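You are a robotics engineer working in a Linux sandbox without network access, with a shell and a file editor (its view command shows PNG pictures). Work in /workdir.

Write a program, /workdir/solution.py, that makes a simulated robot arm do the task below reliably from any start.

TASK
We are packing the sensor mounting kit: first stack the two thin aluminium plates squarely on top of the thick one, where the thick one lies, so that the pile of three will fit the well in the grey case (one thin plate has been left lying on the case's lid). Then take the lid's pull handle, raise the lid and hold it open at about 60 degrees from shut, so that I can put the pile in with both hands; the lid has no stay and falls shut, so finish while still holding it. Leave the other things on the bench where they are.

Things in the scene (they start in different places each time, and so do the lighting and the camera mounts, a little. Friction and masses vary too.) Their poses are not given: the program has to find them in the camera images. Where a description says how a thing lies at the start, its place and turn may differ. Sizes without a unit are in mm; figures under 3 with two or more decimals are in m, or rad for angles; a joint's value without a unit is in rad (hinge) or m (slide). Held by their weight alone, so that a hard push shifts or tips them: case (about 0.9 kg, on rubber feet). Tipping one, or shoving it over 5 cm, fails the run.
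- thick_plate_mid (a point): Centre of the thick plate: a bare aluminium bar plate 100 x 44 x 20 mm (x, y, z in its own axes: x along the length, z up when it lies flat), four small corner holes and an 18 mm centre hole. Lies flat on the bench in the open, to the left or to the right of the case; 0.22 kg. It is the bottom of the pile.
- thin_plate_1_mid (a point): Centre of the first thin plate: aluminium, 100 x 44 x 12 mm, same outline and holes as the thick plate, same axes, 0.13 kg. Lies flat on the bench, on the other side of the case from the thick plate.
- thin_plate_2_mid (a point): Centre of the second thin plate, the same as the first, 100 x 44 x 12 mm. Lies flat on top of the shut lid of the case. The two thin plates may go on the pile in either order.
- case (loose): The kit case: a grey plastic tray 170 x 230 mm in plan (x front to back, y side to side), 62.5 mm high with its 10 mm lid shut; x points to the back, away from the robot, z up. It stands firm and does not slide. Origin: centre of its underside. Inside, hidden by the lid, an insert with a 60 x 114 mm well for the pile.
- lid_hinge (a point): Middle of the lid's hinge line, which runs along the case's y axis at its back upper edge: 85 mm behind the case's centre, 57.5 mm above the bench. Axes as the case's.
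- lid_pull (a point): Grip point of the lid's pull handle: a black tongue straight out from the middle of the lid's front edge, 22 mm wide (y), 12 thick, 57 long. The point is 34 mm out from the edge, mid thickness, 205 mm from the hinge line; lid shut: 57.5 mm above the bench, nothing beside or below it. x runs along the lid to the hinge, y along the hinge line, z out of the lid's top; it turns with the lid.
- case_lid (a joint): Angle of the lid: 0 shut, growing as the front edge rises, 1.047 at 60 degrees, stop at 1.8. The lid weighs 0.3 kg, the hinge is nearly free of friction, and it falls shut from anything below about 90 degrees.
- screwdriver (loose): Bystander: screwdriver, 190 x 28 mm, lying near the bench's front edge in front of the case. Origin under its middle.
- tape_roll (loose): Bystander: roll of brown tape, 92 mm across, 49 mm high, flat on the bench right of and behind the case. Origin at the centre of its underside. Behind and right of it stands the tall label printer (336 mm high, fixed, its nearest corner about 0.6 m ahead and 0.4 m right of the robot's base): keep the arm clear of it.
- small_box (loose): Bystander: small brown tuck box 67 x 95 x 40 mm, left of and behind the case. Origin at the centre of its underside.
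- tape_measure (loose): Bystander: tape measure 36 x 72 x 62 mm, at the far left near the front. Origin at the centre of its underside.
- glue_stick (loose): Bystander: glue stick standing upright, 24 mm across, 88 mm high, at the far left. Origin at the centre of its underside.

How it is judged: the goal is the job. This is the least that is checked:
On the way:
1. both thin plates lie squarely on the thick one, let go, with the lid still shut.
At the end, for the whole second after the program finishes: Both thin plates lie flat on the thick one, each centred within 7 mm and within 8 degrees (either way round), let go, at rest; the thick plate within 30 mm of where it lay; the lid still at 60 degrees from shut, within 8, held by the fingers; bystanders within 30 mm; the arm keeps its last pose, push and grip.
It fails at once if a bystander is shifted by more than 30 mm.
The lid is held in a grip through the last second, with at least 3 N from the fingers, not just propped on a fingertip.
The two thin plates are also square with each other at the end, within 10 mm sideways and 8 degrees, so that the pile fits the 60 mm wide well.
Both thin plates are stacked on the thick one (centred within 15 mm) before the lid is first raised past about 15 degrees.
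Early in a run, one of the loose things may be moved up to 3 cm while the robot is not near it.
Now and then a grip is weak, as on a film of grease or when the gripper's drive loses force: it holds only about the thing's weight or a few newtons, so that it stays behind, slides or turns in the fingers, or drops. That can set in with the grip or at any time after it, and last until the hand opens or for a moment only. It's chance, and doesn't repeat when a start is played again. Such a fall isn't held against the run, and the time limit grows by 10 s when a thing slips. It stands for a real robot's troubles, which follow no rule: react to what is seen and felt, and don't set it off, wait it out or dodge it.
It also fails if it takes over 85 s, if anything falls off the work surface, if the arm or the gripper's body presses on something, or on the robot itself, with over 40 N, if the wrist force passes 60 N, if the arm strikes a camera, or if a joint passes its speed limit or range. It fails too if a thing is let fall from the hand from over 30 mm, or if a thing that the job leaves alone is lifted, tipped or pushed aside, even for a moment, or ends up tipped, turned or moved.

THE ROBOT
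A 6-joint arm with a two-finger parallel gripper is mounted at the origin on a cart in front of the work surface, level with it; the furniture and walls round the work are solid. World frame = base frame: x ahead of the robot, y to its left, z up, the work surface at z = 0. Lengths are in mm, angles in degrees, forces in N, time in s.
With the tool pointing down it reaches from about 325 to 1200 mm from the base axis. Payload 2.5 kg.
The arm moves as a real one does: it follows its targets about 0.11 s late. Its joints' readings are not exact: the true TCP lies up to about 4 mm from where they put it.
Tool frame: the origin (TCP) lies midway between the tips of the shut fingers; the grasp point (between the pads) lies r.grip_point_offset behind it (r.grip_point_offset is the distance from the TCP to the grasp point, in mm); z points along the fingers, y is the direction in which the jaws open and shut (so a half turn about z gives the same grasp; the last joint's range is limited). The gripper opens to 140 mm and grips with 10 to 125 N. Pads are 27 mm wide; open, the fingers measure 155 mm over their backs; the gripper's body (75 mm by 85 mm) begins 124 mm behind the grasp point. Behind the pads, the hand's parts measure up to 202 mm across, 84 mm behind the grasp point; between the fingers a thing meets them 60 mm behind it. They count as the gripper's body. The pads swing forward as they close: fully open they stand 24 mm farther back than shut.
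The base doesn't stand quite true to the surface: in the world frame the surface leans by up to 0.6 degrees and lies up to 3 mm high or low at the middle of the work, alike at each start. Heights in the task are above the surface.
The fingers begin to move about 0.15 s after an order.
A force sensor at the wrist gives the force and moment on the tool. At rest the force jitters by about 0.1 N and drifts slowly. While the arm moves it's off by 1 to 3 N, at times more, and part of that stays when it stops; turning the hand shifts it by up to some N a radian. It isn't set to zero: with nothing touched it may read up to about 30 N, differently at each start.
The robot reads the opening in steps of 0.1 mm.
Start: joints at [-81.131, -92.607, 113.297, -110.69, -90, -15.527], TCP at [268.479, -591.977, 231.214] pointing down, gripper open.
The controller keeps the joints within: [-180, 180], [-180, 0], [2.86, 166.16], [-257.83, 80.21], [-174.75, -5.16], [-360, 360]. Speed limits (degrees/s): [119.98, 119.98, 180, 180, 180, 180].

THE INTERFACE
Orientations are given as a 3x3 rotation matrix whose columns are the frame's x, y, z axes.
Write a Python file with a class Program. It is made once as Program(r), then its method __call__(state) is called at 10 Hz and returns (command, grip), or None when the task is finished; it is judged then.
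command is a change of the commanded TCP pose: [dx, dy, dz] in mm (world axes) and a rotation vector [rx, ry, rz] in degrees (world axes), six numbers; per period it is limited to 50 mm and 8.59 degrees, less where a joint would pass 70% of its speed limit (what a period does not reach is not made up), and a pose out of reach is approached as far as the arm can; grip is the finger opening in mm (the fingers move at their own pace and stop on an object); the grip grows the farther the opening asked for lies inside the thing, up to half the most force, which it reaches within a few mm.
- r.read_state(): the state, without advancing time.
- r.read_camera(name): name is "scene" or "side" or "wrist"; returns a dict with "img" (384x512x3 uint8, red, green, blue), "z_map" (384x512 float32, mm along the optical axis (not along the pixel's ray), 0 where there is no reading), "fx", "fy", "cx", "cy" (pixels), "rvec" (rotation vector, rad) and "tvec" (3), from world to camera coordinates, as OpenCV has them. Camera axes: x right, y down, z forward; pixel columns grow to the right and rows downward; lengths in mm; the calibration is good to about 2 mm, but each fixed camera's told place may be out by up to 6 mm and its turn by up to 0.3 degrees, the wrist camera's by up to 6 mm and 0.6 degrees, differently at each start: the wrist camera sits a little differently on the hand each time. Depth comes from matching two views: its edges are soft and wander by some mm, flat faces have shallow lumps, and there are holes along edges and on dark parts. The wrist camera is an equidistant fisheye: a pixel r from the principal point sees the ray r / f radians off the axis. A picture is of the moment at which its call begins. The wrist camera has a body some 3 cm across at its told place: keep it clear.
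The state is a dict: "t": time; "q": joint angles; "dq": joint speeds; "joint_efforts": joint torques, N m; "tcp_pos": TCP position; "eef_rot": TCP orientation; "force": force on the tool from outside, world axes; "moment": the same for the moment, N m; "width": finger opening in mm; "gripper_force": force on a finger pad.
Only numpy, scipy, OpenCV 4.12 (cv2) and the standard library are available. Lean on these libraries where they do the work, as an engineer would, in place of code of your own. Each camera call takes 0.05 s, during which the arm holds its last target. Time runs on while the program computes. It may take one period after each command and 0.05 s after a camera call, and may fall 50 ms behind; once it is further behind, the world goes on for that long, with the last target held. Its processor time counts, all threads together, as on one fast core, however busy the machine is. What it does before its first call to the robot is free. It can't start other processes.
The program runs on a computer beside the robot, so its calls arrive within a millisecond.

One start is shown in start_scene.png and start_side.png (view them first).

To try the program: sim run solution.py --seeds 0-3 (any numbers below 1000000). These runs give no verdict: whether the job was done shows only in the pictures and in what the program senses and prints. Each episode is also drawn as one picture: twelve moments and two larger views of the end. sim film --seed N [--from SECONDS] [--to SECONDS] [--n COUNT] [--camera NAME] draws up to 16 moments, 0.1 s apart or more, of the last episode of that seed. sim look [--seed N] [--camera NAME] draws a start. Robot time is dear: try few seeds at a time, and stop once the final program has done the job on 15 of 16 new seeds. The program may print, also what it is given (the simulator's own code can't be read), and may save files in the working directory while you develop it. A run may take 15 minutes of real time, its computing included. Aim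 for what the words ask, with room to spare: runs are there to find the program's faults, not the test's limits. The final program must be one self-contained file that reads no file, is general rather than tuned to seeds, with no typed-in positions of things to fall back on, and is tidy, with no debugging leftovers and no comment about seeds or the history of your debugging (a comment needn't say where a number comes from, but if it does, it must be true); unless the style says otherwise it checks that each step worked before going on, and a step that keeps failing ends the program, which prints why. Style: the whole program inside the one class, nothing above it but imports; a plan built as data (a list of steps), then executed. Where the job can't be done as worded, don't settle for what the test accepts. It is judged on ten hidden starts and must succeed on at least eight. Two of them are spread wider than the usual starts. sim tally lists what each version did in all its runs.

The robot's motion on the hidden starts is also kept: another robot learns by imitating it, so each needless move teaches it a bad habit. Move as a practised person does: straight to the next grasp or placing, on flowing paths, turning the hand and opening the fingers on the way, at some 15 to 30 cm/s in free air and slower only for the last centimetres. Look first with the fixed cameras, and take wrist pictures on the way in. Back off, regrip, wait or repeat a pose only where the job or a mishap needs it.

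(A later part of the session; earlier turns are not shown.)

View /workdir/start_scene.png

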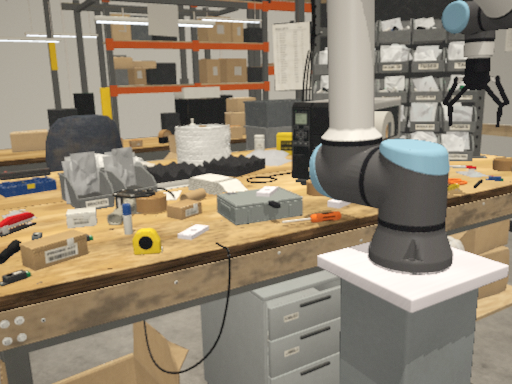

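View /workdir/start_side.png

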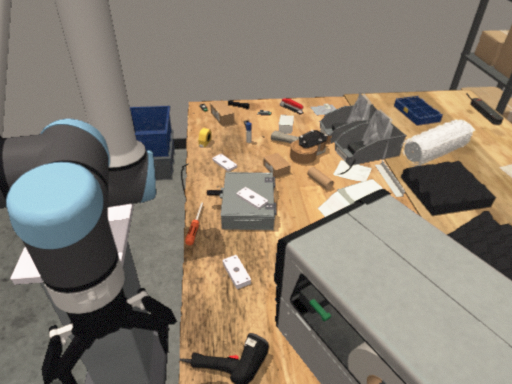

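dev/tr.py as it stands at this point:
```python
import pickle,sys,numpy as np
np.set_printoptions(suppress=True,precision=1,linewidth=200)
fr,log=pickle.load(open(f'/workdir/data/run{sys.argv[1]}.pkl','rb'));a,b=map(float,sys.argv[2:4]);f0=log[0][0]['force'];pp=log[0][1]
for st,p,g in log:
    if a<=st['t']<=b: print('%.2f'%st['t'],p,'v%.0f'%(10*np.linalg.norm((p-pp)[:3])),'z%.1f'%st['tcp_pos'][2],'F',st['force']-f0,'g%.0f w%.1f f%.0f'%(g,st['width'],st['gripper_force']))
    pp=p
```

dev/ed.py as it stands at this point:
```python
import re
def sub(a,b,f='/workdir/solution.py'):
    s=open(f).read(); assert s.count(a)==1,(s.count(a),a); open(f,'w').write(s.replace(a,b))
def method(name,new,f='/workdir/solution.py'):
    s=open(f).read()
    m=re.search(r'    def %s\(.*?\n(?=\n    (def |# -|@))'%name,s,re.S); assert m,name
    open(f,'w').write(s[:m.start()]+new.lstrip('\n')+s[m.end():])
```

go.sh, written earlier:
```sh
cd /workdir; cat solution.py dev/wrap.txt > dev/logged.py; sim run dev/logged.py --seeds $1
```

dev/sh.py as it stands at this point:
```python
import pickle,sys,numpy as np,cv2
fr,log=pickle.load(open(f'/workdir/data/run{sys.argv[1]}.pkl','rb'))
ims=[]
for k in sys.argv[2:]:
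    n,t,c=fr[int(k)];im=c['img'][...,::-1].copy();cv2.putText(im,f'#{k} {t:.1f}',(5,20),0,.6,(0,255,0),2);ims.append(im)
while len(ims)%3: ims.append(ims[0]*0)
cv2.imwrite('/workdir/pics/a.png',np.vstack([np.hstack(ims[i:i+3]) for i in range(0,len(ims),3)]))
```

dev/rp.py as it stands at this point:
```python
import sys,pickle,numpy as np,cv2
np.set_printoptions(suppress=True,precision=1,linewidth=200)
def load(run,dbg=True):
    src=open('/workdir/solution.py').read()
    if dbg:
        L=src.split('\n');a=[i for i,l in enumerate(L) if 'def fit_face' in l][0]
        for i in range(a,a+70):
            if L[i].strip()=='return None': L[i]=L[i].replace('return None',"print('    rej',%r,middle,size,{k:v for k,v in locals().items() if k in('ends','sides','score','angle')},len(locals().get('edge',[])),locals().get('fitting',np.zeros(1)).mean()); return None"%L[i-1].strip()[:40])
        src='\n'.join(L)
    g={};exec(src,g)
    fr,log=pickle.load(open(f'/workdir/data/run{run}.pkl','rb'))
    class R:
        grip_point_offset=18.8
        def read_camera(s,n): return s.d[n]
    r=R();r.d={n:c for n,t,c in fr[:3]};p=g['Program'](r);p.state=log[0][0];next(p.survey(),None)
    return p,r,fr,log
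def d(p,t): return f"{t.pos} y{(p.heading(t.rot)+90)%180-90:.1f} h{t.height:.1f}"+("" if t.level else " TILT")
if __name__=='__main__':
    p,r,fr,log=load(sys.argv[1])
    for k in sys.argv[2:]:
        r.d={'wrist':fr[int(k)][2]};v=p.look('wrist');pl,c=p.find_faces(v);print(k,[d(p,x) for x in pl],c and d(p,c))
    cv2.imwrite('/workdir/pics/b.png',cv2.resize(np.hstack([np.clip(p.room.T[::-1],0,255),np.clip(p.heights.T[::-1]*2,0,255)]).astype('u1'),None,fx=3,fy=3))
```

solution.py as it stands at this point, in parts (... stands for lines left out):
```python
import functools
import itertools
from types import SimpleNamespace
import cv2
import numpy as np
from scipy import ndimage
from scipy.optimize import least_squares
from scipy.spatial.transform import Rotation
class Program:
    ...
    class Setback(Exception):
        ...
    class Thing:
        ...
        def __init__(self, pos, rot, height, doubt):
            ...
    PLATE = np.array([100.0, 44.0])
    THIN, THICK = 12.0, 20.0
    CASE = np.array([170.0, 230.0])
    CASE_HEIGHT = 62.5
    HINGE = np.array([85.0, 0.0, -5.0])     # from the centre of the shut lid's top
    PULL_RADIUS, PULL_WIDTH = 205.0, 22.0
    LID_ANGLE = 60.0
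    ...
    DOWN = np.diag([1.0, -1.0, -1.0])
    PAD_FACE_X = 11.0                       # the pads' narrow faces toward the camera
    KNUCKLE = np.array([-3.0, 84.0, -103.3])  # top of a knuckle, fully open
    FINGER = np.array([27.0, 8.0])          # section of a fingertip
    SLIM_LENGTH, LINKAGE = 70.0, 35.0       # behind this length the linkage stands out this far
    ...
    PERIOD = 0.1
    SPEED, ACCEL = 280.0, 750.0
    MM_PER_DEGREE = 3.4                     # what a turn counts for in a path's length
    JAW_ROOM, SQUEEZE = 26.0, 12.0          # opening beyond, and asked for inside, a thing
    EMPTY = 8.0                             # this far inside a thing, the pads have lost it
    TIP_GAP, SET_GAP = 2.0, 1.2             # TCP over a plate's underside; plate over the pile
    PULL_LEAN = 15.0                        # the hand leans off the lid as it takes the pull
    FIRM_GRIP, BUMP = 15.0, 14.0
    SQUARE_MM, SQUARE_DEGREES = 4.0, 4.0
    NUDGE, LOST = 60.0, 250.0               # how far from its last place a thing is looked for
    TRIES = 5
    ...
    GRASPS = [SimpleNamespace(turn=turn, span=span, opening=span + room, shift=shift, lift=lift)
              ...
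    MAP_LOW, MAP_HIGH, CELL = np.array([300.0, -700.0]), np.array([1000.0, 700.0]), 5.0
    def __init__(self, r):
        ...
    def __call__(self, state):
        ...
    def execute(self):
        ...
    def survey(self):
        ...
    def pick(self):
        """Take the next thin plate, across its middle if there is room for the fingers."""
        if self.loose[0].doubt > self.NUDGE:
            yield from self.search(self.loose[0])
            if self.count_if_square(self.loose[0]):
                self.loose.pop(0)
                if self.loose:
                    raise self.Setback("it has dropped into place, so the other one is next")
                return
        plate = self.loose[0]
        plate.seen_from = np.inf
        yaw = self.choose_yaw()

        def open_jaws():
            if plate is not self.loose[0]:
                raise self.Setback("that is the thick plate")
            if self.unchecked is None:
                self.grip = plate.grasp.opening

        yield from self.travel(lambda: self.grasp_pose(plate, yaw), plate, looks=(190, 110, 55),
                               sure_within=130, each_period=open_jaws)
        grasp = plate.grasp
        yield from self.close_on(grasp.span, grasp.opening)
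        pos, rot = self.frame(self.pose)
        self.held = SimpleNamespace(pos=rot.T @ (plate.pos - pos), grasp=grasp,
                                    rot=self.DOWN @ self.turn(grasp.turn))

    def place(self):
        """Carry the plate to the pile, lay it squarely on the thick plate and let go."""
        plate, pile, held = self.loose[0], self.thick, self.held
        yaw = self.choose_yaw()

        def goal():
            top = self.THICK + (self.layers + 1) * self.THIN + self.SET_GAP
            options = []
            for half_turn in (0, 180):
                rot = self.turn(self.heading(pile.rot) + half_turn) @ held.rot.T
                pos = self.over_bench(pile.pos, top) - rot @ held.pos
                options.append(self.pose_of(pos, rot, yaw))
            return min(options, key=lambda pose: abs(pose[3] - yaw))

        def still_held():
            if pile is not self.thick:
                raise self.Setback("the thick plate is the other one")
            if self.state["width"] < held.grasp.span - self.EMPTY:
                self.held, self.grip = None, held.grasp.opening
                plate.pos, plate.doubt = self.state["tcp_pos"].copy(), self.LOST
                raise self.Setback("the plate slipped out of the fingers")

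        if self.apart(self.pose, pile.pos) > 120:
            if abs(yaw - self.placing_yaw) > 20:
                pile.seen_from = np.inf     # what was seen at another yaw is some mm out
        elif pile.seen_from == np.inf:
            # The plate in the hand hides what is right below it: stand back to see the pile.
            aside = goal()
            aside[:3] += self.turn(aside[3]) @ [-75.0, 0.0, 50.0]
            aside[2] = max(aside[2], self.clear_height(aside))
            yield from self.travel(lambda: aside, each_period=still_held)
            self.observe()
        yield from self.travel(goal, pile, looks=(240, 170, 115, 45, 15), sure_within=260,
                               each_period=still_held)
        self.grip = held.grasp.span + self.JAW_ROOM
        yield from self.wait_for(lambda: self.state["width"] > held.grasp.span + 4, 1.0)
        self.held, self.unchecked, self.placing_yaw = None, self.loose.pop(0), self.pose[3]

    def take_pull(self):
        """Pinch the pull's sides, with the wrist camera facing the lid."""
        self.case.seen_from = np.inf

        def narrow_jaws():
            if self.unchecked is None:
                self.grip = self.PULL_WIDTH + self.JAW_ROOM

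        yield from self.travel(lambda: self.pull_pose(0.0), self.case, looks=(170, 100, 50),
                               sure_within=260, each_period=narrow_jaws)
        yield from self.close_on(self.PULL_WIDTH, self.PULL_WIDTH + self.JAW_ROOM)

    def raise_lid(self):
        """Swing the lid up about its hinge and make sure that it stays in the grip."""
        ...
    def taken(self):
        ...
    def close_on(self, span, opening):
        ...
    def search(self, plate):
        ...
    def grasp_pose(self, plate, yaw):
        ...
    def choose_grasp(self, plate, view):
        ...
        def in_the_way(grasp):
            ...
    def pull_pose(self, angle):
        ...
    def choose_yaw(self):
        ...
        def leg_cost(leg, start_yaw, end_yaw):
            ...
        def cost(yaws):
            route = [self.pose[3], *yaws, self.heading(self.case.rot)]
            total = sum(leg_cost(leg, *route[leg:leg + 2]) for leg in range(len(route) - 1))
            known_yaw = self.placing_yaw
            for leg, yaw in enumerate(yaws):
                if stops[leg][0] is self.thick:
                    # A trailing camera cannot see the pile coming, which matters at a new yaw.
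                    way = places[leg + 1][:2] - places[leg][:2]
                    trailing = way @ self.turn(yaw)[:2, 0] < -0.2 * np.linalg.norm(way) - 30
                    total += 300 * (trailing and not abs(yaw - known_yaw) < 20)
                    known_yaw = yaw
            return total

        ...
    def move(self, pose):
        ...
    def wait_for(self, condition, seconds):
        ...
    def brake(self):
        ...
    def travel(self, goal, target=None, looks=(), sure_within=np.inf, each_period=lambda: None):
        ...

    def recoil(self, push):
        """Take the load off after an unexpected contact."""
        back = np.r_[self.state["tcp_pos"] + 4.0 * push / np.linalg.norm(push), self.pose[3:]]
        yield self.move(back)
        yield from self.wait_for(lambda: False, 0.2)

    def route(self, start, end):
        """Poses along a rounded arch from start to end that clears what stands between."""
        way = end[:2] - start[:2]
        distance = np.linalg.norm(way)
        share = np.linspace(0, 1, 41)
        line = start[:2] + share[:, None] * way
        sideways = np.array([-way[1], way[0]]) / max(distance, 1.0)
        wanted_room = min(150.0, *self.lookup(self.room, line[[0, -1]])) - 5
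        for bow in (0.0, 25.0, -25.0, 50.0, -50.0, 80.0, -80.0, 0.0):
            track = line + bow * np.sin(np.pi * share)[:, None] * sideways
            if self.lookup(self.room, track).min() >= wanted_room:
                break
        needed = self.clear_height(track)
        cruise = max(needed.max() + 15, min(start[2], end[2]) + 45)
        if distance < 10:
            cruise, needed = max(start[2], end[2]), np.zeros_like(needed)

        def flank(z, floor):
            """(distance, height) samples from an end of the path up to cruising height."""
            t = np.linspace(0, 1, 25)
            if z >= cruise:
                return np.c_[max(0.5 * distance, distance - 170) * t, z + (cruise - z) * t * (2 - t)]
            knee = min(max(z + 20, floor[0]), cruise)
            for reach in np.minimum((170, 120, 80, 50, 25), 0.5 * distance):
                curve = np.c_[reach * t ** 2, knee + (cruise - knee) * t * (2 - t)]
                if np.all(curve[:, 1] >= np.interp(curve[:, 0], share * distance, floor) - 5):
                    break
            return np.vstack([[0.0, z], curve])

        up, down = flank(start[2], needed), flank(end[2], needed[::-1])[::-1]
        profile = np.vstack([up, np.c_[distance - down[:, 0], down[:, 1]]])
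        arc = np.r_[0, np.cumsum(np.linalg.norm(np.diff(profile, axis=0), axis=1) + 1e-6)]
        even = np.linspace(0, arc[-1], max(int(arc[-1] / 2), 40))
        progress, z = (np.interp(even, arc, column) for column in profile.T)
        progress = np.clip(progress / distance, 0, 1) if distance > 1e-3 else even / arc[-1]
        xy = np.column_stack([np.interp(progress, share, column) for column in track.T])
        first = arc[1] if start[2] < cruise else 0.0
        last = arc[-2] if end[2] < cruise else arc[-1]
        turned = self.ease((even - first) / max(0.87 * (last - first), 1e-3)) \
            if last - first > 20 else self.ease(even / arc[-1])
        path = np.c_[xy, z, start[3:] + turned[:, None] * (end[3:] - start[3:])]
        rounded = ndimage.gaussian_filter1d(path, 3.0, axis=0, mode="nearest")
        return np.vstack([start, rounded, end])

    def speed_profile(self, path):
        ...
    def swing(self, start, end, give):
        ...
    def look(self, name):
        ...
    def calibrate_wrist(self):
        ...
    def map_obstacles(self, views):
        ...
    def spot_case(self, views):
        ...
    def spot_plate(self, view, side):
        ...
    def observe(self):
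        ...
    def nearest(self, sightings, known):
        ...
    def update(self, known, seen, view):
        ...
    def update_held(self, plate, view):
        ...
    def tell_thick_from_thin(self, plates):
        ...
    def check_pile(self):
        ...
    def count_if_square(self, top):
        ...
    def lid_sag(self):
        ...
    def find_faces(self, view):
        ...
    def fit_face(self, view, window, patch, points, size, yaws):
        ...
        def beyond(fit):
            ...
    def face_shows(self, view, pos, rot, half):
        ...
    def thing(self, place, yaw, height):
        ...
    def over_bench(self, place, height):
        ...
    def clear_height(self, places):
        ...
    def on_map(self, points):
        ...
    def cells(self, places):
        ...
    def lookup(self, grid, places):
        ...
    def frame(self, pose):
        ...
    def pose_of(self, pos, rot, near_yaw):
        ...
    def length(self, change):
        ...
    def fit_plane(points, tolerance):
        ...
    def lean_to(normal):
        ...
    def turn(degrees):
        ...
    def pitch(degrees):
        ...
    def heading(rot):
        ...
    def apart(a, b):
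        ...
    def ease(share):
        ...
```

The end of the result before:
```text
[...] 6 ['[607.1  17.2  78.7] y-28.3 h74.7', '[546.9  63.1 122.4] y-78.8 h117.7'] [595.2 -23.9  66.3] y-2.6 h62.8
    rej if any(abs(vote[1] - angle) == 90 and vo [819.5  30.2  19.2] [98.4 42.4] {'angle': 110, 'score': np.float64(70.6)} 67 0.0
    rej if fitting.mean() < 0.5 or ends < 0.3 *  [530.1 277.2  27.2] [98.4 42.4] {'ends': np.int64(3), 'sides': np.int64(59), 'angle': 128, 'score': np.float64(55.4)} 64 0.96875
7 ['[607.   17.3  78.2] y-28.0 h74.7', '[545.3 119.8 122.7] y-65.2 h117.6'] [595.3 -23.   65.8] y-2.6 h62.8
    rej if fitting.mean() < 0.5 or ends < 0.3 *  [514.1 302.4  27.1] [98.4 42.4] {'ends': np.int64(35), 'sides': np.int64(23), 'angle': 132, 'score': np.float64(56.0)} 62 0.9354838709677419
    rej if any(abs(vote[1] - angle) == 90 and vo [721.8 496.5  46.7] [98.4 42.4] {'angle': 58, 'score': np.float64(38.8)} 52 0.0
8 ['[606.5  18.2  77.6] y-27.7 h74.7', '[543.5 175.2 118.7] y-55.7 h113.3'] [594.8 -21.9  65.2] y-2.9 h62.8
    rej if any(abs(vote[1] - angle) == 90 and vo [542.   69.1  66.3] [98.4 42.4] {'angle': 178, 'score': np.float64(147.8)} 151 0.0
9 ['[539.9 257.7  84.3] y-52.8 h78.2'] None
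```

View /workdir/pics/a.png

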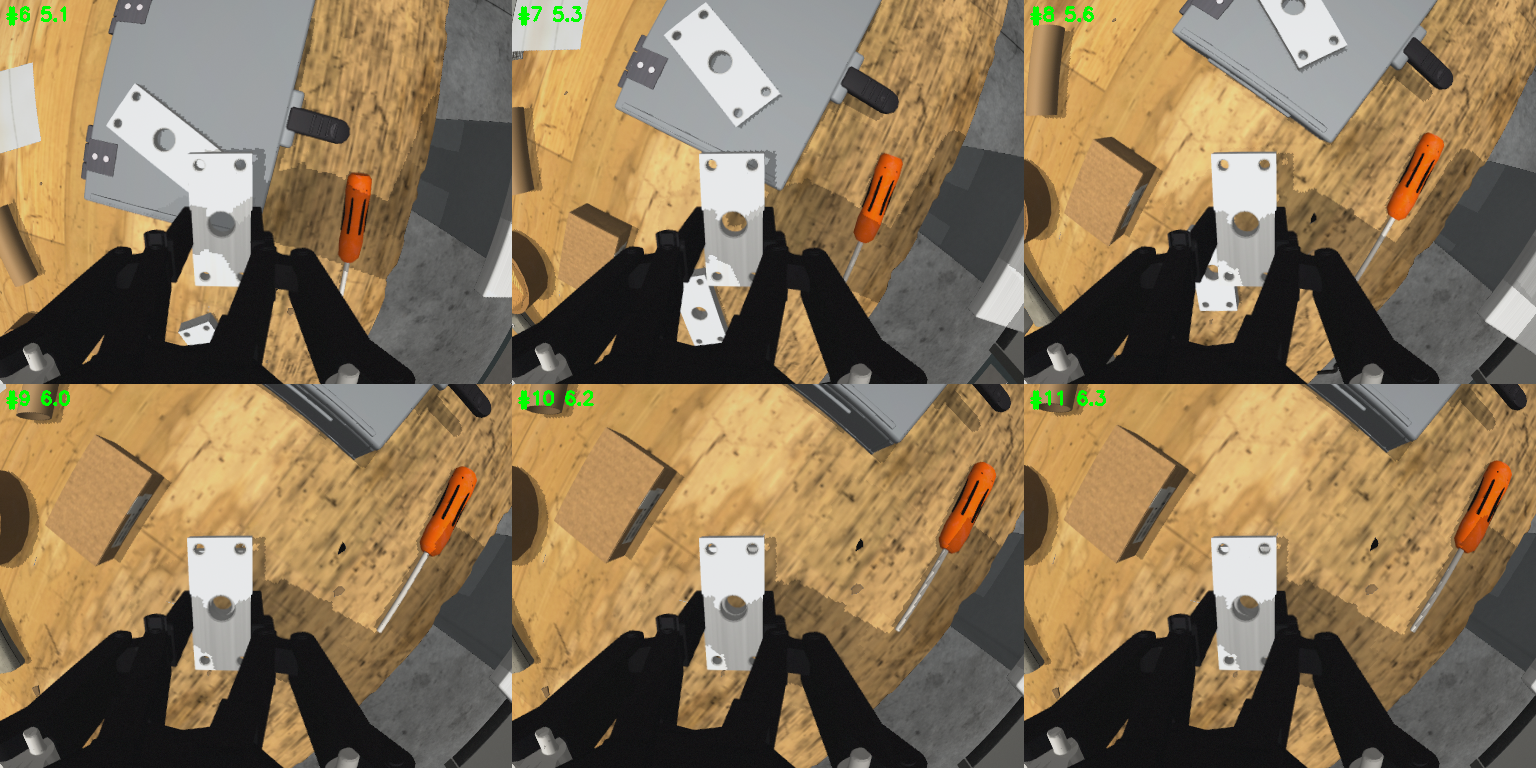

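```bash
cd /workdir; sed -n 6,24p data/run13.txt; python3 dev/tr.py 13 3.2 7.6 | cut -c1-150; cat > dev/vis.py <<'E'
import rp,numpy as np,cv2,glob,re
im=np.full((700,900,3),255,'u1')
for k in range(-300,301,50):
    cv2.line(im,(0,400-int(k*1.5)),(900,400-int(k*1.5)),(220,220,220) if k else (0,0,0));cv2.line(im,(450+int(k*1.5),0),(450+int(k*1.5),700),(220,220,220) if k else (0,0,0))
for run in [1,2,3,4]+list(range(6,14)):
    p,r,fr,log=rp.load(run,False)
    txt=open(f'/workdir/data/run{run}.txt').read()
    pile=np.array(re.findall(r'done pose \[(.*?)\] w (?:5|49)',txt)[-1].split()[:2],float)
    for k in re.findall(r'#(\d+) @.*\n.*held',txt):
        r.d={'wrist':fr[int(k)][2]};v=p.look('wrist');pl,c=p.find_faces(v)
        ok=[x for x in pl if p.apart(x.pos,pile)<40 and x.height<36]
        q=v.hand_rot.T[:2,:2]@(pile-v.hand_pos[:2])
        cv2.circle(im,(int(450+q[1]*1.5),int(400-q[0]*1.5)),5,(0,160,0) if ok else (0,0,255),-1)
        if ok: cv2.putText(im,'%.1f'%p.apart(ok[0].pos,pile),(int(456+q[1]*1.5),int(400-q[0]*1.5)),0,.4,(0,0,0))
cv2.imwrite('/workdir/pics/a.png',im)
E
cd dev; python3 vis.py
```

View /workdir/pics/a.png

```text
2.08   #4 @[ 481. -268.   69.]: ['[ 542.7 -224.2   14.2] y-50.0 h11.9'] case None
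2.33   #5 @[ 526. -236.   58.]: ['[ 542.7 -224.2   14.3] y-49.7 h12.0'] case None
3.38    done pose [ 542.7 -224.2    4.3  -49.7    0.     0. ] w 40.3 f 63
3.38 == stack the first thin plate
5.47   #6 @[481. 218. 112.]: ['[462.2 415.5  27.7] y59.2 h20.0', '[481.9 218.1 119.4] y49.9 h114.0'] case [554.9  15.1  66. ] y13.0 h62.9
5.47    held [ 0.4  0.6 -7.9] n [0. 0.]
5.72   #7 @[478. 276. 114.]: ['[462.3 415.5  27.7] y58.6 h20.0', '[478.  275.9 119.5] y56.9 h113.6'] case [555.2  15.5  65.5] y13.1 h62.9
5.72    held [ 0.   0.4 -5.2] n [0. 0.]
5.97   #8 @[473. 333. 115.]: ['[462.1 415.5  27.5] y58.5 h20.0', '[474.1 333.3 119.9] y58.9 h113.5'] case [555.   16.5  65.2] y12.8 h62.9
5.97    held [ 0.4  0.7 -5.2] n [0. 0.]
6.42   #9 @[462. 413.  84.]: ['[463.  412.5  88.7] y59.1 h81.5'] case None
6.42    held [ 0.2  0.5 -5.2] n [0. 0.]
6.67   #10 @[462. 415.  57.]: ['[462.4 414.9  62. ] y58.8 h54.6'] case None
6.67    held [ 0.   0.7 -5.2] n [0. 0.]
7.33    done pose [462.1 415.5  35.4  58.5   0.    0. ] w 49.4 f 0
7.33 == pick up the second thin plate
7.62   #11 @[462. 415.  58.]: ['[462.8 415.2  39.4] y58.1 h32.0'] case None
7.62 square True off [ 0.8 -0.3] tw 0.3 h 32.0
8.57   #12 @[533. 217. 114.]: ['[465.1 415.2  40.3] y58.6 h31.9'] case None
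3.27 [ 542.7 -224.2    4.3  -49.7    0.     0. ] v0 z4.2 F [-0.1  0.2 -0.4] g32 w60.1 f0
3.38 [ 542.7 -224.2   11.8  -49.7    0.     0. ] v75 z4.8 F [ 1.3 -0.4  2.7] g32 w40.3 f63
3.48 [ 542.7 -224.2   26.8  -49.7    0.     0. ] v150 z5.7 F [-0.8 -0.  -4.1] g32 w40.3 f62
3.58 [ 542.6 -223.1   49.2  -49.6    0.     0. ] v225 z12.8 F [ 0.7  0.1 -4. ] g32 w40.3 f62
3.67 [ 541.3 -214.    70.3  -48.7    0.     0. ] v230 z27.5 F [-0.8 -0.6 -3.4] g32 w40.3 f62
3.77 [ 538.5 -193.8   87.6  -46.5    0.     0. ] v268 z48.4 F [ 1.  -1.8 -2.7] g32 w40.3 f62
3.88 [ 534.9 -168.3   98.6  -43.2    0.     0. ] v279 z69.1 F [ 0.6 -2.3  0.2] g32 w40.3 f62
3.98 [ 531.2 -141.4  105.1  -38.8    0.     0. ] v280 z86.2 F [-0.4 -1.2 -1.1] g32 w40.3 f62
4.08 [ 527.3 -113.9  108.9  -33.5    0.     0. ] v280 z97.6 F [ 0.2  0.1 -1.7] g32 w40.3 f62
4.17 [523.5 -86.2 110.9 -27.4   0.    0. ] v280 z104.5 F [0.6 1.2 0.9] g32 w40.3 f62
4.28 [519.6 -58.5 111.5 -20.8   0.    0. ] v280 z108.5 F [-0.8  0.8 -2.9] g32 w40.3 f62
4.38 [515.7 -30.8 111.6 -13.6   0.    0. ] v280 z110.6 F [ 0.2  1.2 -0.9] g32 w40.3 f62
4.47 [511.8  -3.  111.6  -6.1   0.    0. ] v280 z111.3 F [ 1.4  1.9 -2.9] g32 w40.3 f62
4.58 [508.   24.7 111.6   1.6   0.    0. ] v280 z111.5 F [-0.1  2.6 -1.3] g32 w40.3 f62
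4.67 [504.1  52.4 111.6   9.3   0.    0. ] v280 z111.5 F [ 0.2  0.1 -1.9] g32 w40.3 f62
4.78 [500.2  80.1 111.6  17.    0.    0. ] v280 z111.5 F [ 0.8 -1.6 -2. ] g32 w40.3 f62
4.88 [496.3 107.9 111.6  24.6   0.    0. ] v280 z111.5 F [-0.7  1.6 -1.4] g32 w40.3 f62
4.97 [492.5 135.6 111.6  31.7   0.    0. ] v280 z111.5 F [-0.3 -1.  -2.2] g32 w40.3 f62
5.08 [488.6 163.3 111.6  38.4   0.    0. ] v280 z111.5 F [-0.7  1.4 -1.1] g32 w40.3 f62
5.17 [484.7 191.1 111.6  44.5   0.    0. ] v280 z111.4 F [-0.9  0.3 -2.2] g32 w40.3 f62
5.28 [480.8 218.8 111.6  49.9   0.    0. ] v280 z111.5 F [ 0.4 -0.7 -2.5] g32 w40.3 f62
5.38 [477.  246.5 111.6  54.3   0.    0. ] v280 z111.5 F [-0.4  0.5 -2.1] g32 w40.3 f62
5.47 [477.9 276.7 114.8  56.7   0.    0. ] v304 z111.5 F [-1.6 -0.1 -1. ] g32 w43.1 f14
5.62 [476.  305.4 115.2  58.5   0.    0. ] v288 z111.9 F [-0.9 -2.3 -1.8] g32 w39.5 f69
5.72 [473.  333.7 115.3  58.9   0.    0. ] v284 z114.3 F [ 1.  -3.3 -1.1] g32 w39.5 f69
5.88 [469.5 361.4 112.5  58.8   0.    0. ] v281 z115.1 F [ 0.3 -0.5 -2.2] g32 w39.5 f69
5.97 [465.6 388.1 106.4  58.5   0.    0. ] v277 z114.8 F [ 0.7  0.3 -1.4] g32 w39.5 f69
6.12 [463.1 406.4  96.8  58.5   0.    0. ] v208 z111.5 F [ 0.2 -1.8 -1.2] g32 w39.5 f69
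6.22 [462.  414.2  84.   58.5   0.    0. ] v150 z105.9 F [-0.3  1.8 -0.7] g32 w39.5 f69
6.33 [461.9 415.1  67.3  58.5   0.    0. ] v168 z96.5 F [-1.1  2.6 -0.9] g32 w39.5 f69
6.42 [462.  415.3  56.4  58.5   0.    0. ] v109 z83.6 F [-1.1  2.3 -0.8] g32 w39.5 f69
6.58 [462.  415.3  48.3  58.5   0.    0. ] v80 z66.1 F [-0.6  1.4 -1.3] g32 w39.5 f69
6.67 [462.1 415.5  42.8  58.5   0.    0. ] v55 z56.8 F [-0.8  1.4 -2.3] g32 w39.5 f69
6.83 [462.1 415.5  38.7  58.5   0.    0. ] v41 z47.6 F [-0.2  0.6 -1.1] g32 w39.5 f69
6.92 [462.1 415.5  35.8  58.5   0.    0. ] v29 z43.0 F [-0.5  0.3 -1.3] g32 w39.5 f69
7.03 [462.1 415.5  35.4  58.5   0.    0. ] v4 z38.9 F [-0.7  0.2 -2.5] g32 w39.5 f69
7.12 [462.1 415.5  35.4  58.5   0.    0. ] v0 z36.1 F [-0.8 -0.3 -1.2] g70 w39.5 f69
7.22 [462.1 415.5  35.4  58.5   0.    0. ] v0 z35.6 F [-0.7 -0.1  2. ] g70 w39.5 f69
7.33 [462.1 415.5  42.9  58.5   0.    0. ] v75 z35.5 F [-0.6  0.2  0. ] g70 w49.4 f0
7.42 [462.1 415.5  57.9  58.5   0.    0. ] v150 z36.7 F [-1.2  0.4 -1.2] g70 w69.7 f0
7.53 [463.3 412.2  78.2  58.7   0.    0. ] v206 z44.0 F [-1.3 -0.6 -2.6] g70 w69.9 f0
```

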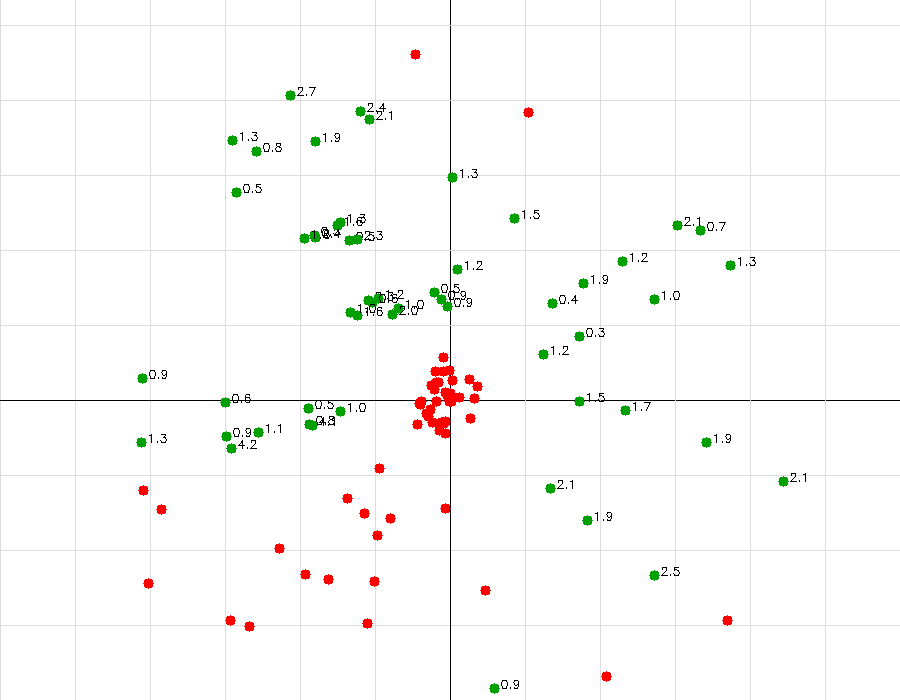

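```bash
cd /workdir; cat > dev/e5.py <<'E'
from ed import *
sub('''                    # A trailing camera cannot see the pile coming, which matters at a new yaw.
                    way = places[leg + 1][:2] - places[leg][:2]
                    trailing = way @ self.turn(yaw)[:2, 0] < -0.2 * np.linalg.norm(way) - 30
                    total += 300 * (trailing and not abs(yaw - known_yaw) < 20)
''','''                    # At a new yaw the pile has to be seen again, by a curve if the camera trails.
                    way = places[leg + 1][:2] - places[leg][:2]
                    trailing = not self.in_sight(100 * way / (np.linalg.norm(way) + 1), yaw)
                    total += 120 * (trailing and abs(yaw - known_yaw) > 20)
''')
sub("looks=(190, 110, 55),\n                               sure_within=130,","last_looks=(55,),\n                               sure_within=130,")
sub("looks=(240, 170, 115, 45, 15), sure_within=260","last_looks=(45, 15), sure_within=200")
sub("looks=(170, 100, 50)","last_looks=(50,)")
method('travel','''
    def travel(self, goal, target=None, last_looks=(), sure_within=0.0, each_period=lambda: None):
        """Go to goal() in one arch, correcting it by wrist pictures taken on the way.

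        Pictures are taken where `target` should show, and when the distances `last_looks`
        remain. The last centimetres are gone only once it has been seen from `sure_within`.
        """
        def unsure():
            return target is not None and target.seen_from > sure_within

        path = self.route(self.pose, goal(), peek=self.held is not None and unsure())
        along, limit = self.speed_profile(path)
        gone = np.r_[0, np.cumsum(np.linalg.norm(np.diff(path[:, :3], axis=0), axis=1))]
        start_height, calm = self.pose[2], self.state["force"].copy()
        s, speed, shift, misses, looked_at = 0.0, 0.0, np.zeros(6), 0, np.inf
        while True:
            each_period()
            push = self.state["force"] - calm
            calm += 0.15 * push
            if np.linalg.norm(push) > self.BUMP and s > 15:
                yield from self.recoil(push)
                raise self.Setback(f"bumped into something ({np.linalg.norm(push):.0f} N)")

            left = gone[-1] - np.interp(s, along, gone)
            if self.unchecked is not None:
                if self.state["tcp_pos"][2] > start_height + 22 or left < 45:
                    self.check_pile()
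            elif target is not None:
                offset = target.pos[:2] - self.state["tcp_pos"][:2]
                shows = (np.linalg.norm(offset) < sure_within and left > 75
                         and self.in_sight(offset, self.heading(self.state["eef_rot"])))
                if (any(left <= mark < looked_at for mark in last_looks) or unsure() and left < 45
                        or shows and looked_at - left > (20 if unsure() else 60)):
                    self.observe()
                    looked_at = left
                    misses += unsure() and left < 45
                if misses > 2:
                    target.doubt = self.LOST
                    raise self.Setback("it is not in sight")

            error = goal() - path[-1] - shift
            off = self.length(error)
            if s >= along[-1] and off < 0.3 and not unsure():
                return
            if s > 25 or left < 45:
                shift += error * min(0.6 if off > 1 else 1.0, 12.0 / max(off, 1e-6))
            speed = min(speed + self.ACCEL * self.PERIOD,
                        np.interp(s + 0.5 * speed * self.PERIOD, along, limit))
            if off > 4 or unsure():
                speed = min(speed, max(0.0, 4.0 * (left - 25)))
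            s = min(s + speed * self.PERIOD, along[-1])
            yield self.move(np.array([np.interp(s, along, axis) for axis in path.T]) + shift)

    def in_sight(self, offset, yaw):
        """Whether a thing this far from the hand shows past the fingers and a plate in them."""
        x, y = (offset @ (self.turn(yaw) @ self.DOWN)[:2, :2]).T
        return (x > 60) | (y < -85) & (x > -20) | (y > 65) & (x > -55)
''')
s=open('/workdir/solution.py').read()
a=s.index("    def route(");b=s.index("        needed = self.clear_height(track)")
s=s[:a]+'''    def ground_track(self, start, end, share, peek):
        """The straightest track that keeps off tall things and, if asked, shows its end early."""
        way = end[:2] - start[:2]
        distance = max(np.linalg.norm(way), 1.0)
        line = start[:2] + share[:, None] * way
        least_room = min(150.0, *self.lookup(self.room, line[[0, -1]])) - 5
        least_radius = min(355.0, np.hypot(*line.T).min())
        for must_show, bow, skew in itertools.product(
                (peek, False), (0, 20, -20, 40, -40, 60, -60, 80, -80, 100, -100),
                (1.0, max(1.0, distance / 80 - 1))):
            bulge = share ** skew * (1 - share)
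            track = line + np.outer(bow * bulge / bulge.max(), (-way[1], way[0])) / distance
            offsets = (end[:2] - track)[self.apart(track, end) < 170]
            showing = self.in_sight(offsets, end[3]).sum() * distance / len(share)
            if (self.lookup(self.room, track).min() >= least_room
                    and np.hypot(*track.T).min() >= least_radius and (showing > 30 or not must_show)):
                return track
        return line

    def route(self, start, end, peek):
        """Poses along a rounded arch from start to end that clears what stands between."""
        distance, share = self.apart(start, end), np.linspace(0, 1, 121)
        track = self.ground_track(start, end, share, peek)
'''+s[b:]
open('/workdir/solution.py','w').write(s)
E
cd dev; python3 e5.py; cd ..; cat > dev/pl.py <<'E'
import pickle,sys,numpy as np,cv2
ims=[]
for run in sys.argv[1:]:
    fr,log=pickle.load(open(f'/workdir/data/run{run}.pkl','rb'));im=np.full((760,450,3),255,'u1')
    T=np.array([s['t'] for s,_,_ in log]);P=np.array([s['tcp_pos'] for s,_,_ in log]);Y=np.array([p[3] for _,p,_ in log])
    for i in range(len(P)-1):
        f=lambda p:(int(180-p[1]*.4),int(330-(p[0]-200)*.55))
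        c=tuple(int(x) for x in cv2.applyColorMap(np.uint8([[255*i/len(P)]]),cv2.COLORMAP_TURBO)[0,0]);cv2.line(im,f(P[i]),f(P[i+1]),c,2)
    v=np.linalg.norm(np.diff(P,axis=0),axis=1)/np.diff(T)
    for y,k,o,c in((v,.5,540,(0,0,0)),(P[1:,2],.5,540,(255,0,0)),(Y[1:],.45,655,(0,0,255))):
        cv2.polylines(im,[np.c_[T[1:]/T[-1]*440,o-y*k].astype(np.int32)],False,c);cv2.line(im,(0,o),(450,o),(200,200,200))
    cv2.putText(im,f'{run} {T[-1]:.1f}s',(5,20),0,.6,(0,0,0));ims.append(im)
while len(ims)%4: ims.append(ims[0]*0)
cv2.imwrite('/workdir/pics/a.png',np.vstack([np.hstack(ims[i:i+4]) for i in range(0,len(ims),4)]))
E
sh dev/go.sh 5-7;  sh dev/go.sh 12-16; python3 dev/pl.py 14 15 16 17 18 19 20 21
```

View /workdir/pics/a.png

```text
seed 5: ran (17.34 s, 0.14 s of it while the program computed)
  peaks (forces smoothed over 0.04 s; joint_speed as a share of its limit): {'wrist_N': 14.87, 'joint_speed': 0.38}
  printed:
    square True off [-0.3 -0.3] tw 0.7 h 32.0
    square True off [-0.4 -0.2] tw 0.6 h 44.0
    15.8 s: the plates are stacked and the lid is held open.
    log 14 sag -1.10 grip 62 lag 0.4
seed 6: ran (18.4 s, 0.1 s of it while the program computed)
  peaks (forces smoothed over 0.04 s; joint_speed as a share of its limit): {'wrist_N': 14.08, 'joint_speed': 0.59}
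  printed:
    square True off [-0.1 -0.1] tw 0.1 h 32.0
    square True off [-0.1  0. ] tw 0.2 h 43.9
    16.9 s: the plates are stacked and the lid is held open.
    log 15 sag -0.92 grip 62 lag 0.4
seed 7: ran (23.72 s, 0.07 s of it while the program computed)
  peaks (forces smoothed over 0.04 s; joint_speed as a share of its limit): {'wrist_N': 15.8, 'joint_speed': 0.59}
  printed:
    square True off [0.3 0.3] tw 1.2 h 32.1
    square True off [0.2 0.3] tw 0.2 h 44.1
    22.2 s: the plates are stacked and the lid is held open.
    log 16 sag -1.32 grip 62 lag 0.4
seed 5 drawn, picture: /workdir/pics/film_26_5.png
seed 6 drawn, picture: /workdir/pics/film_26_6.png
seed 7 drawn, picture: /workdir/pics/film_26_7.png
3 run
seed 12: ran (24.04 s, 0.09 s of it while the program computed)
  peaks (forces smoothed over 0.04 s; joint_speed as a share of its limit): {'wrist_N': 14.31, 'joint_speed': 0.56}
  printed:
    square True off [-0.1 -0.1] tw 0.4 h 32.0
    square True off [-0.3 -0.1] tw 0.1 h 44.0
    22.5 s: the plates are stacked and the lid is held open.
    log 18 sag -0.84 grip 62 lag 0.5
seed 13: ran (20.81 s, 0.11 s of it while the program computed)
  peaks (forces smoothed over 0.04 s; joint_speed as a share of its limit): {'wrist_N': 15.99, 'joint_speed': 0.51}
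  printed:
    square True off [-0.1 -0.1] tw -0.1 h 32.0
    square True off [-0.1 -0.2] tw 0.1 h 44.0
    19.3 s: the plates are stacked and the lid is held open.
    log 19 sag -0.66 grip 61 lag 0.4
seed 14: ran (19.64 s, 0.09 s of it while the program computed)
  peaks (forces smoothed over 0.04 s; joint_speed as a share of its limit): {'wrist_N': 13.63, 'joint_speed': 0.32}
  printed:
    square True off [-0.1  0.3] tw 0.2 h 32.1
    square True off [-0.6  0.8] tw -0.4 h 44.2
    18.1 s: the plates are stacked and the lid is held open.
    log 17 sag -0.88 grip 62 lag 0.5
seed 15: ran (21.4 s, 0.1 s of it while the program computed)
  peaks (forces smoothed over 0.04 s; joint_speed as a share of its limit): {'wrist_N': 15.5, 'joint_speed': 0.52}
  printed:
    square True off [-0.7  0.1] tw -0.0 h 31.9
    9.4 namespace(turn=0, span=44.0, opening=70.0, shift=15, lift=0.0)
    square True off [-0.4  0.2] tw 0.1 h 44.0
    19.9 s: the plates are stacked and the lid is held open.
    log 20 sag -1.15 grip 62 lag 0.6
seed 16: ran (22.44 s, 0.09 s of it while the program computed)
  peaks (forces smoothed over 0.04 s; joint_speed as a share of its limit): {'wrist_N': 15.17, 'joint_speed': 0.46}
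  printed:
    6.2 s: could not stack the first thin plate: it is not in sight
    square True off [0.1 0.3] tw 0.9 h 32.0
    square True off [0.  0.2] tw 0.4 h 44.0
    20.9 s: the plates are stacked and the lid is held open.
    log 21 sag -0.97 grip 62 lag 0.8
seed 12 drawn, picture: /workdir/pics/film_31_12.png
seed 13 drawn, picture: /workdir/pics/film_31_13.png
seed 14 drawn, picture: /workdir/pics/film_31_14.png
seed 15 drawn, picture: /workdir/pics/film_31_15.png
seed 16 drawn, picture: /workdir/pics/film_31_16.png
5 run
```

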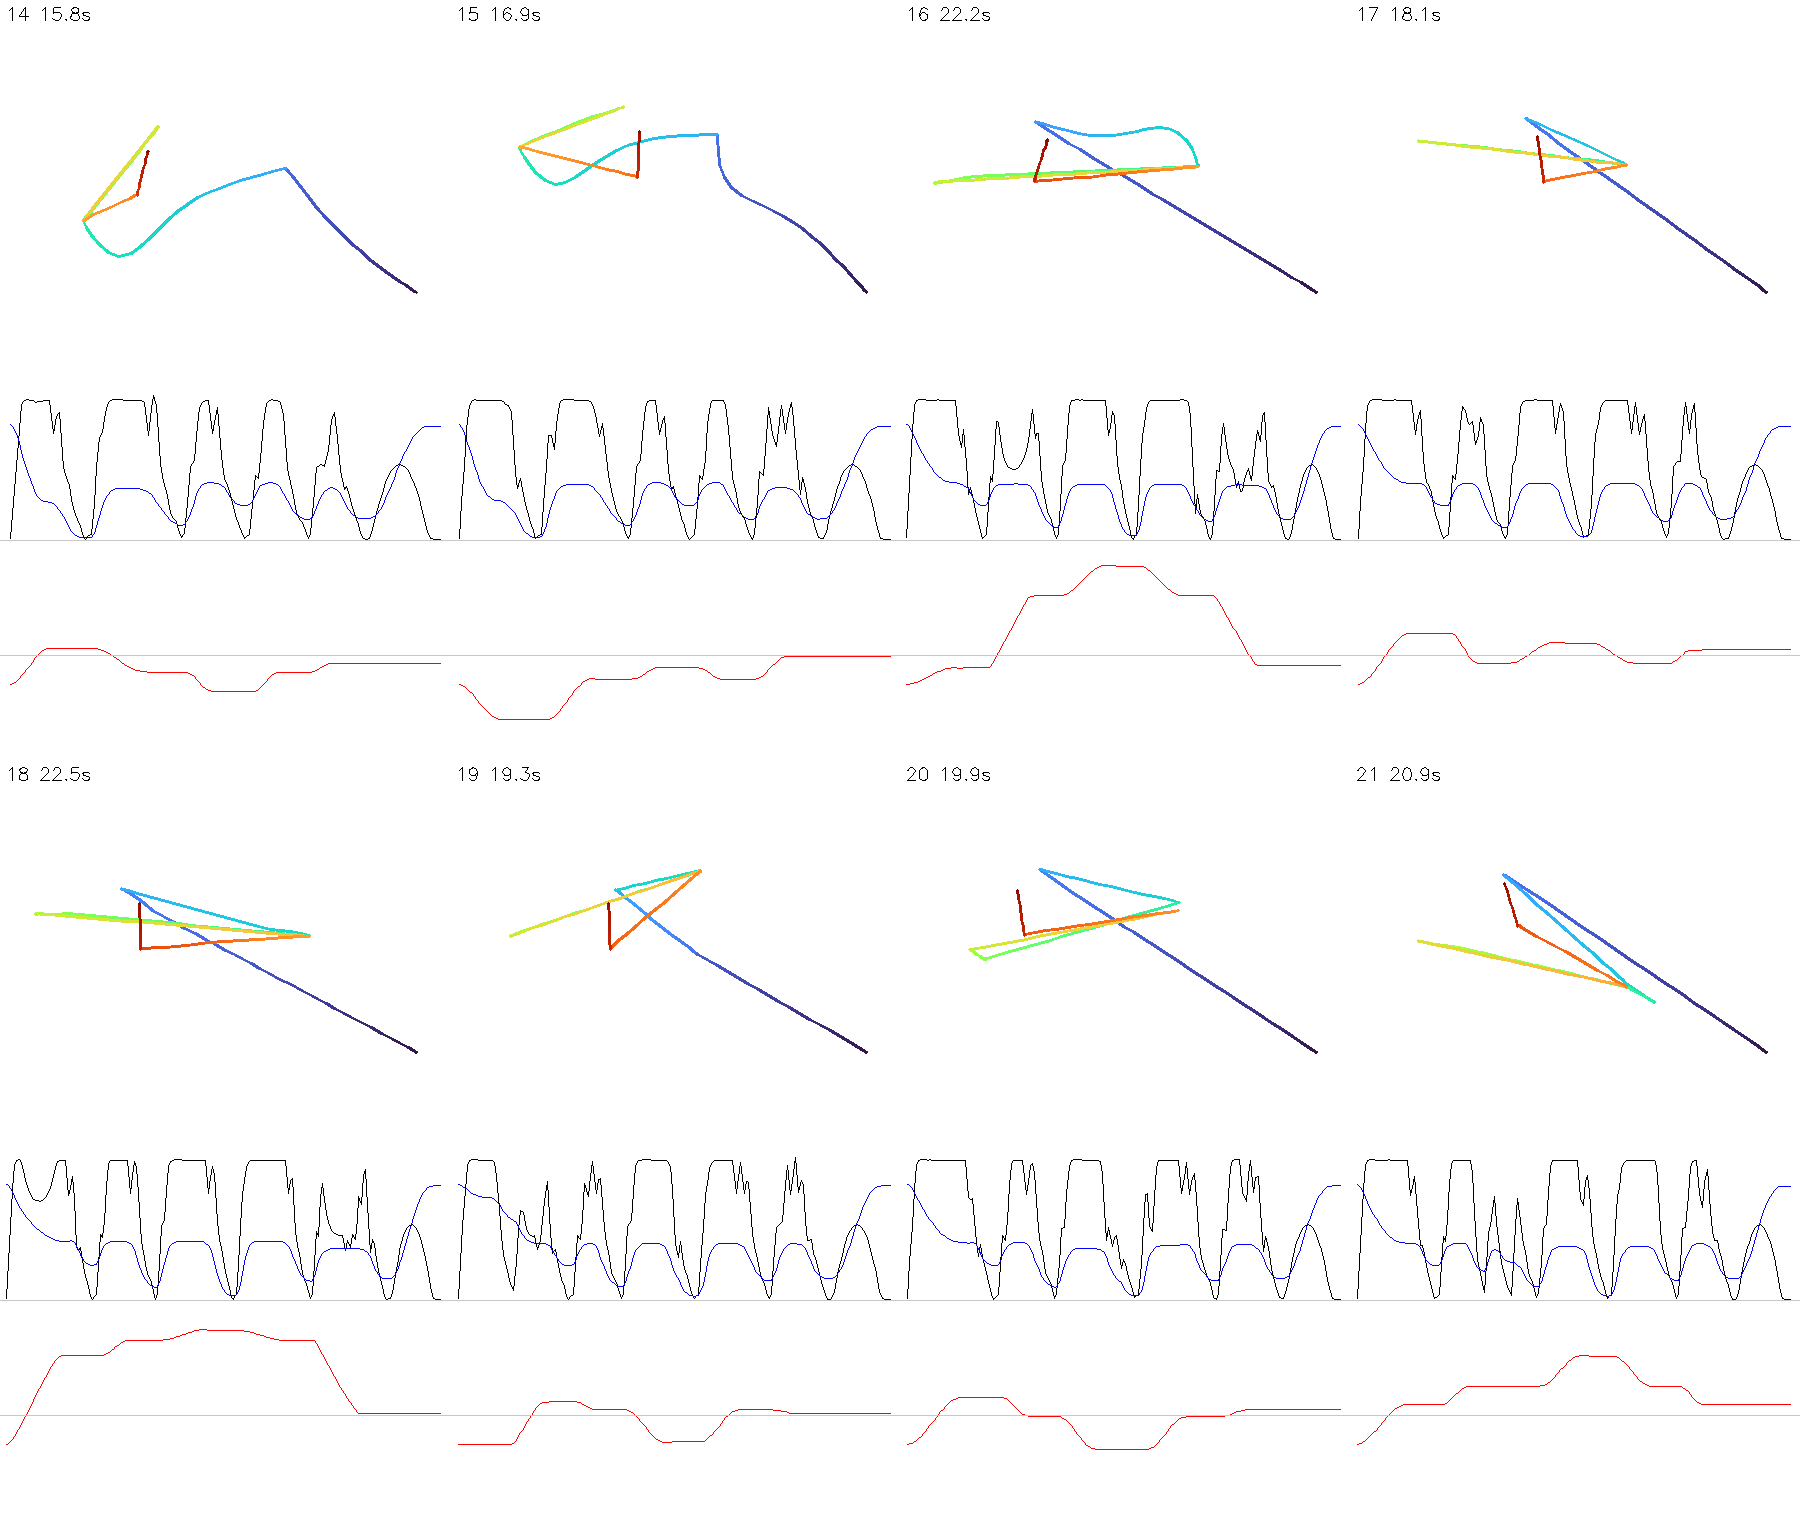

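```bash
cd /workdir; head -22 data/run21.txt | cut -c1-250; head -14 data/run19.txt| cut -c1-250; grep -E "^(8|9|10)\." data/run20.txt | cut -c1-250; python3 - <<'E'
import pickle,cv2,numpy as np,re
ims=[]
for run,ks in((19,[2,3,4]),(20,[int(k) for k in re.findall(r'^9\.\d+ +#(\d+)',open('data/run20.txt').read(),re.M)][:3])):
    fr,log=pickle.load(open(f'data/run{run}.pkl','rb'));r=[fr[k][2]['img'][...,::-1] for k in ks]
    while len(r)<3:r.append(r[0]*0)
    ims.append(np.hstack(r))
cv2.imwrite('pics/a.png',np.vstack(ims))
E
```

View /workdir/pics/a.png

```text
0.00 == survey the bench
0.00 err [-1.6 -0.3 -3.7] case [612.5  77.5  62.3] y24.0 h62.5 thick [ 391.9 -243.4   18.2] y64.0 h20.0 loose ['[596.   70.   74.4] y22.8 h74.5', '[478.  290.9  13.6] y-48.3 h12.0']
0.00    done pose [ 268.5 -592.   231.2  -65.6   -0.     0. ] w 140.0 f 0
0.00 == pick up the first thin plate
2.74   #3 @[542. -40. 114.]: ['[592.1  66.4  78.3] y22.4 h74.9'] case [605.1  76.4  66.4] y23.6 h63.0
3.09   #4 @[576.  32. 113.]: ['[591.5  66.8  78.6] y23.1 h74.8'] case [605.5  77.3  66.7] y23.7 h63.0
4.14    done pose [591.5  66.8  68.6  23.1   0.    0. ] w 40.5 f 61
4.14 == stack the first thin plate
5.94   #5 @[ 398. -233.   76.]: ['[ 398.8 -232.6   85.3] y63.8 h82.7'] case None
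5.94    held [ 0.9  0.1 -9.7] n [0. 0.]
6.09   #6 @[ 394. -239.   66.]: ['[ 394.7 -238.6   75.5] y63.6 h72.8'] case None
6.09    held [ 0.9  0.1 -9.7] n [0. 0.]
6.24   #7 @[ 393. -242.   60.]: ['[ 393.4 -240.7   69.6] y63.6 h66.9'] case None
6.24    held [ 1.1  0.1 -9.7] n [0. 0.]
6.24 == stack the first thin plate
7.49   #8 @[ 358. -312.   77.]: ['[ 387.1 -242.8   22.7] y63.7 h20.0', '[ 358.9 -310.8   86.7] y63.6 h84.1'] case None
7.49    held [ 1.   0.1 -9.7] n [0. 0.]
7.49   #9 @[ 358. -312.   76.]: ['[ 387.2 -242.5   22.6] y63.6 h20.0', '[ 359.2 -310.8   86.1] y64.3 h83.5'] case None
7.49    held [ 1.1  0.3 -9.7] n [0. 0.]
7.99   #10 @[ 375. -272.   70.]: ['[ 387.2 -242.5   22.6] y64.1 h19.9', '[ 375.9 -270.8   79.5] y63.4 h76.8'] case None
7.99    held [ 1.   0.2 -9.7] n [0. 0.]
8.34   #11 @[ 386. -244.   45.]: ['[ 386.7 -243.1   54.6] y63.6 h51.9'] case None
0.00 == survey the bench
2.66   #3 @[ 449. -164.  162.]: ['[ 598.2 -175.3   21.8] y11.9 h20.0'] case None
2.66 err [ 1.6  3.6 -3.1] case [567.5  52.5  69. ] y4.0 h62.5 thick [ 598.2 -175.3   21.8] y11.9 h20.0 loose ['[562.2  41.   81. ] y28.3 h74.5', '[485.9 317.7  18.6] y-60.4 h12.0']
2.66    done pose [ 449.  -164.1  160.   -65.6    0.     0. ] w 140.0 f 0
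2.66 == pick up the first thin plate
3.71   #4 @[505. -63. 114.]: ['[ 598.4 -175.8   22.9] y11.9 h20.0', '[563.4  36.6  78.3] y28.6 h74.8'] case [572.7  53.9  66.5] y2.6 h63.0
4.26   #5 @[549.  10. 111.]: ['[481.2 294.4  17.1] y-60.1 h11.9', '[563.5  35.9  78.7] y29.0 h74.9', '[ 598.8 -176.5   22.4] y11.5 h19.9'] case [573.5  53.7  66.9] y2.9 h63.0
5.31    done pose [563.5  35.9  68.7  29.    0.    0. ] w 40.5 f 61
5.31 == stack the first thin plate
5.91   #6 @[571.  -8. 111.]: ['[482.2 293.8  17.4] y-60.7 h12.3', '[571.6  -8.3 120.4] y27.3 h116.9', '[ 598.9 -176.4   22.5] y11.0 h20.0'] case [573.8  53.5  66.9] y2.9 h63.0
5.91    held [ 0.3  0.6 -9.5] n [0. 0.]
6.26   #7 @[585. -90. 112.]: ['[585.5 -90.5 121.9] y17.3 h119.0', '[ 599.  -177.1   22.5] y11.8 h19.9'] case [573.6  52.6  66.5] y2.7 h62.9
6.26    held [ 0.7  0.4 -9.5] n [0. 0.]
6.61   #8 @[ 596. -163.   84.]: ['[ 597.1 -163.3   93.2] y12.2 h90.8'] case [572.9  51.9  66.1] y3.0 h62.9
9.45   #9 @[437. 237.  73.]: ['[458.1 260.3  18.1] y-76.8 h11.9'] case [594.9 164.5  66.5] y13.1 h62.7
10.70    done pose [454.6 274.9   8.1 -76.8   0.    0. ] w 40.3 f 62
10.70 == stack the second thin plate
```

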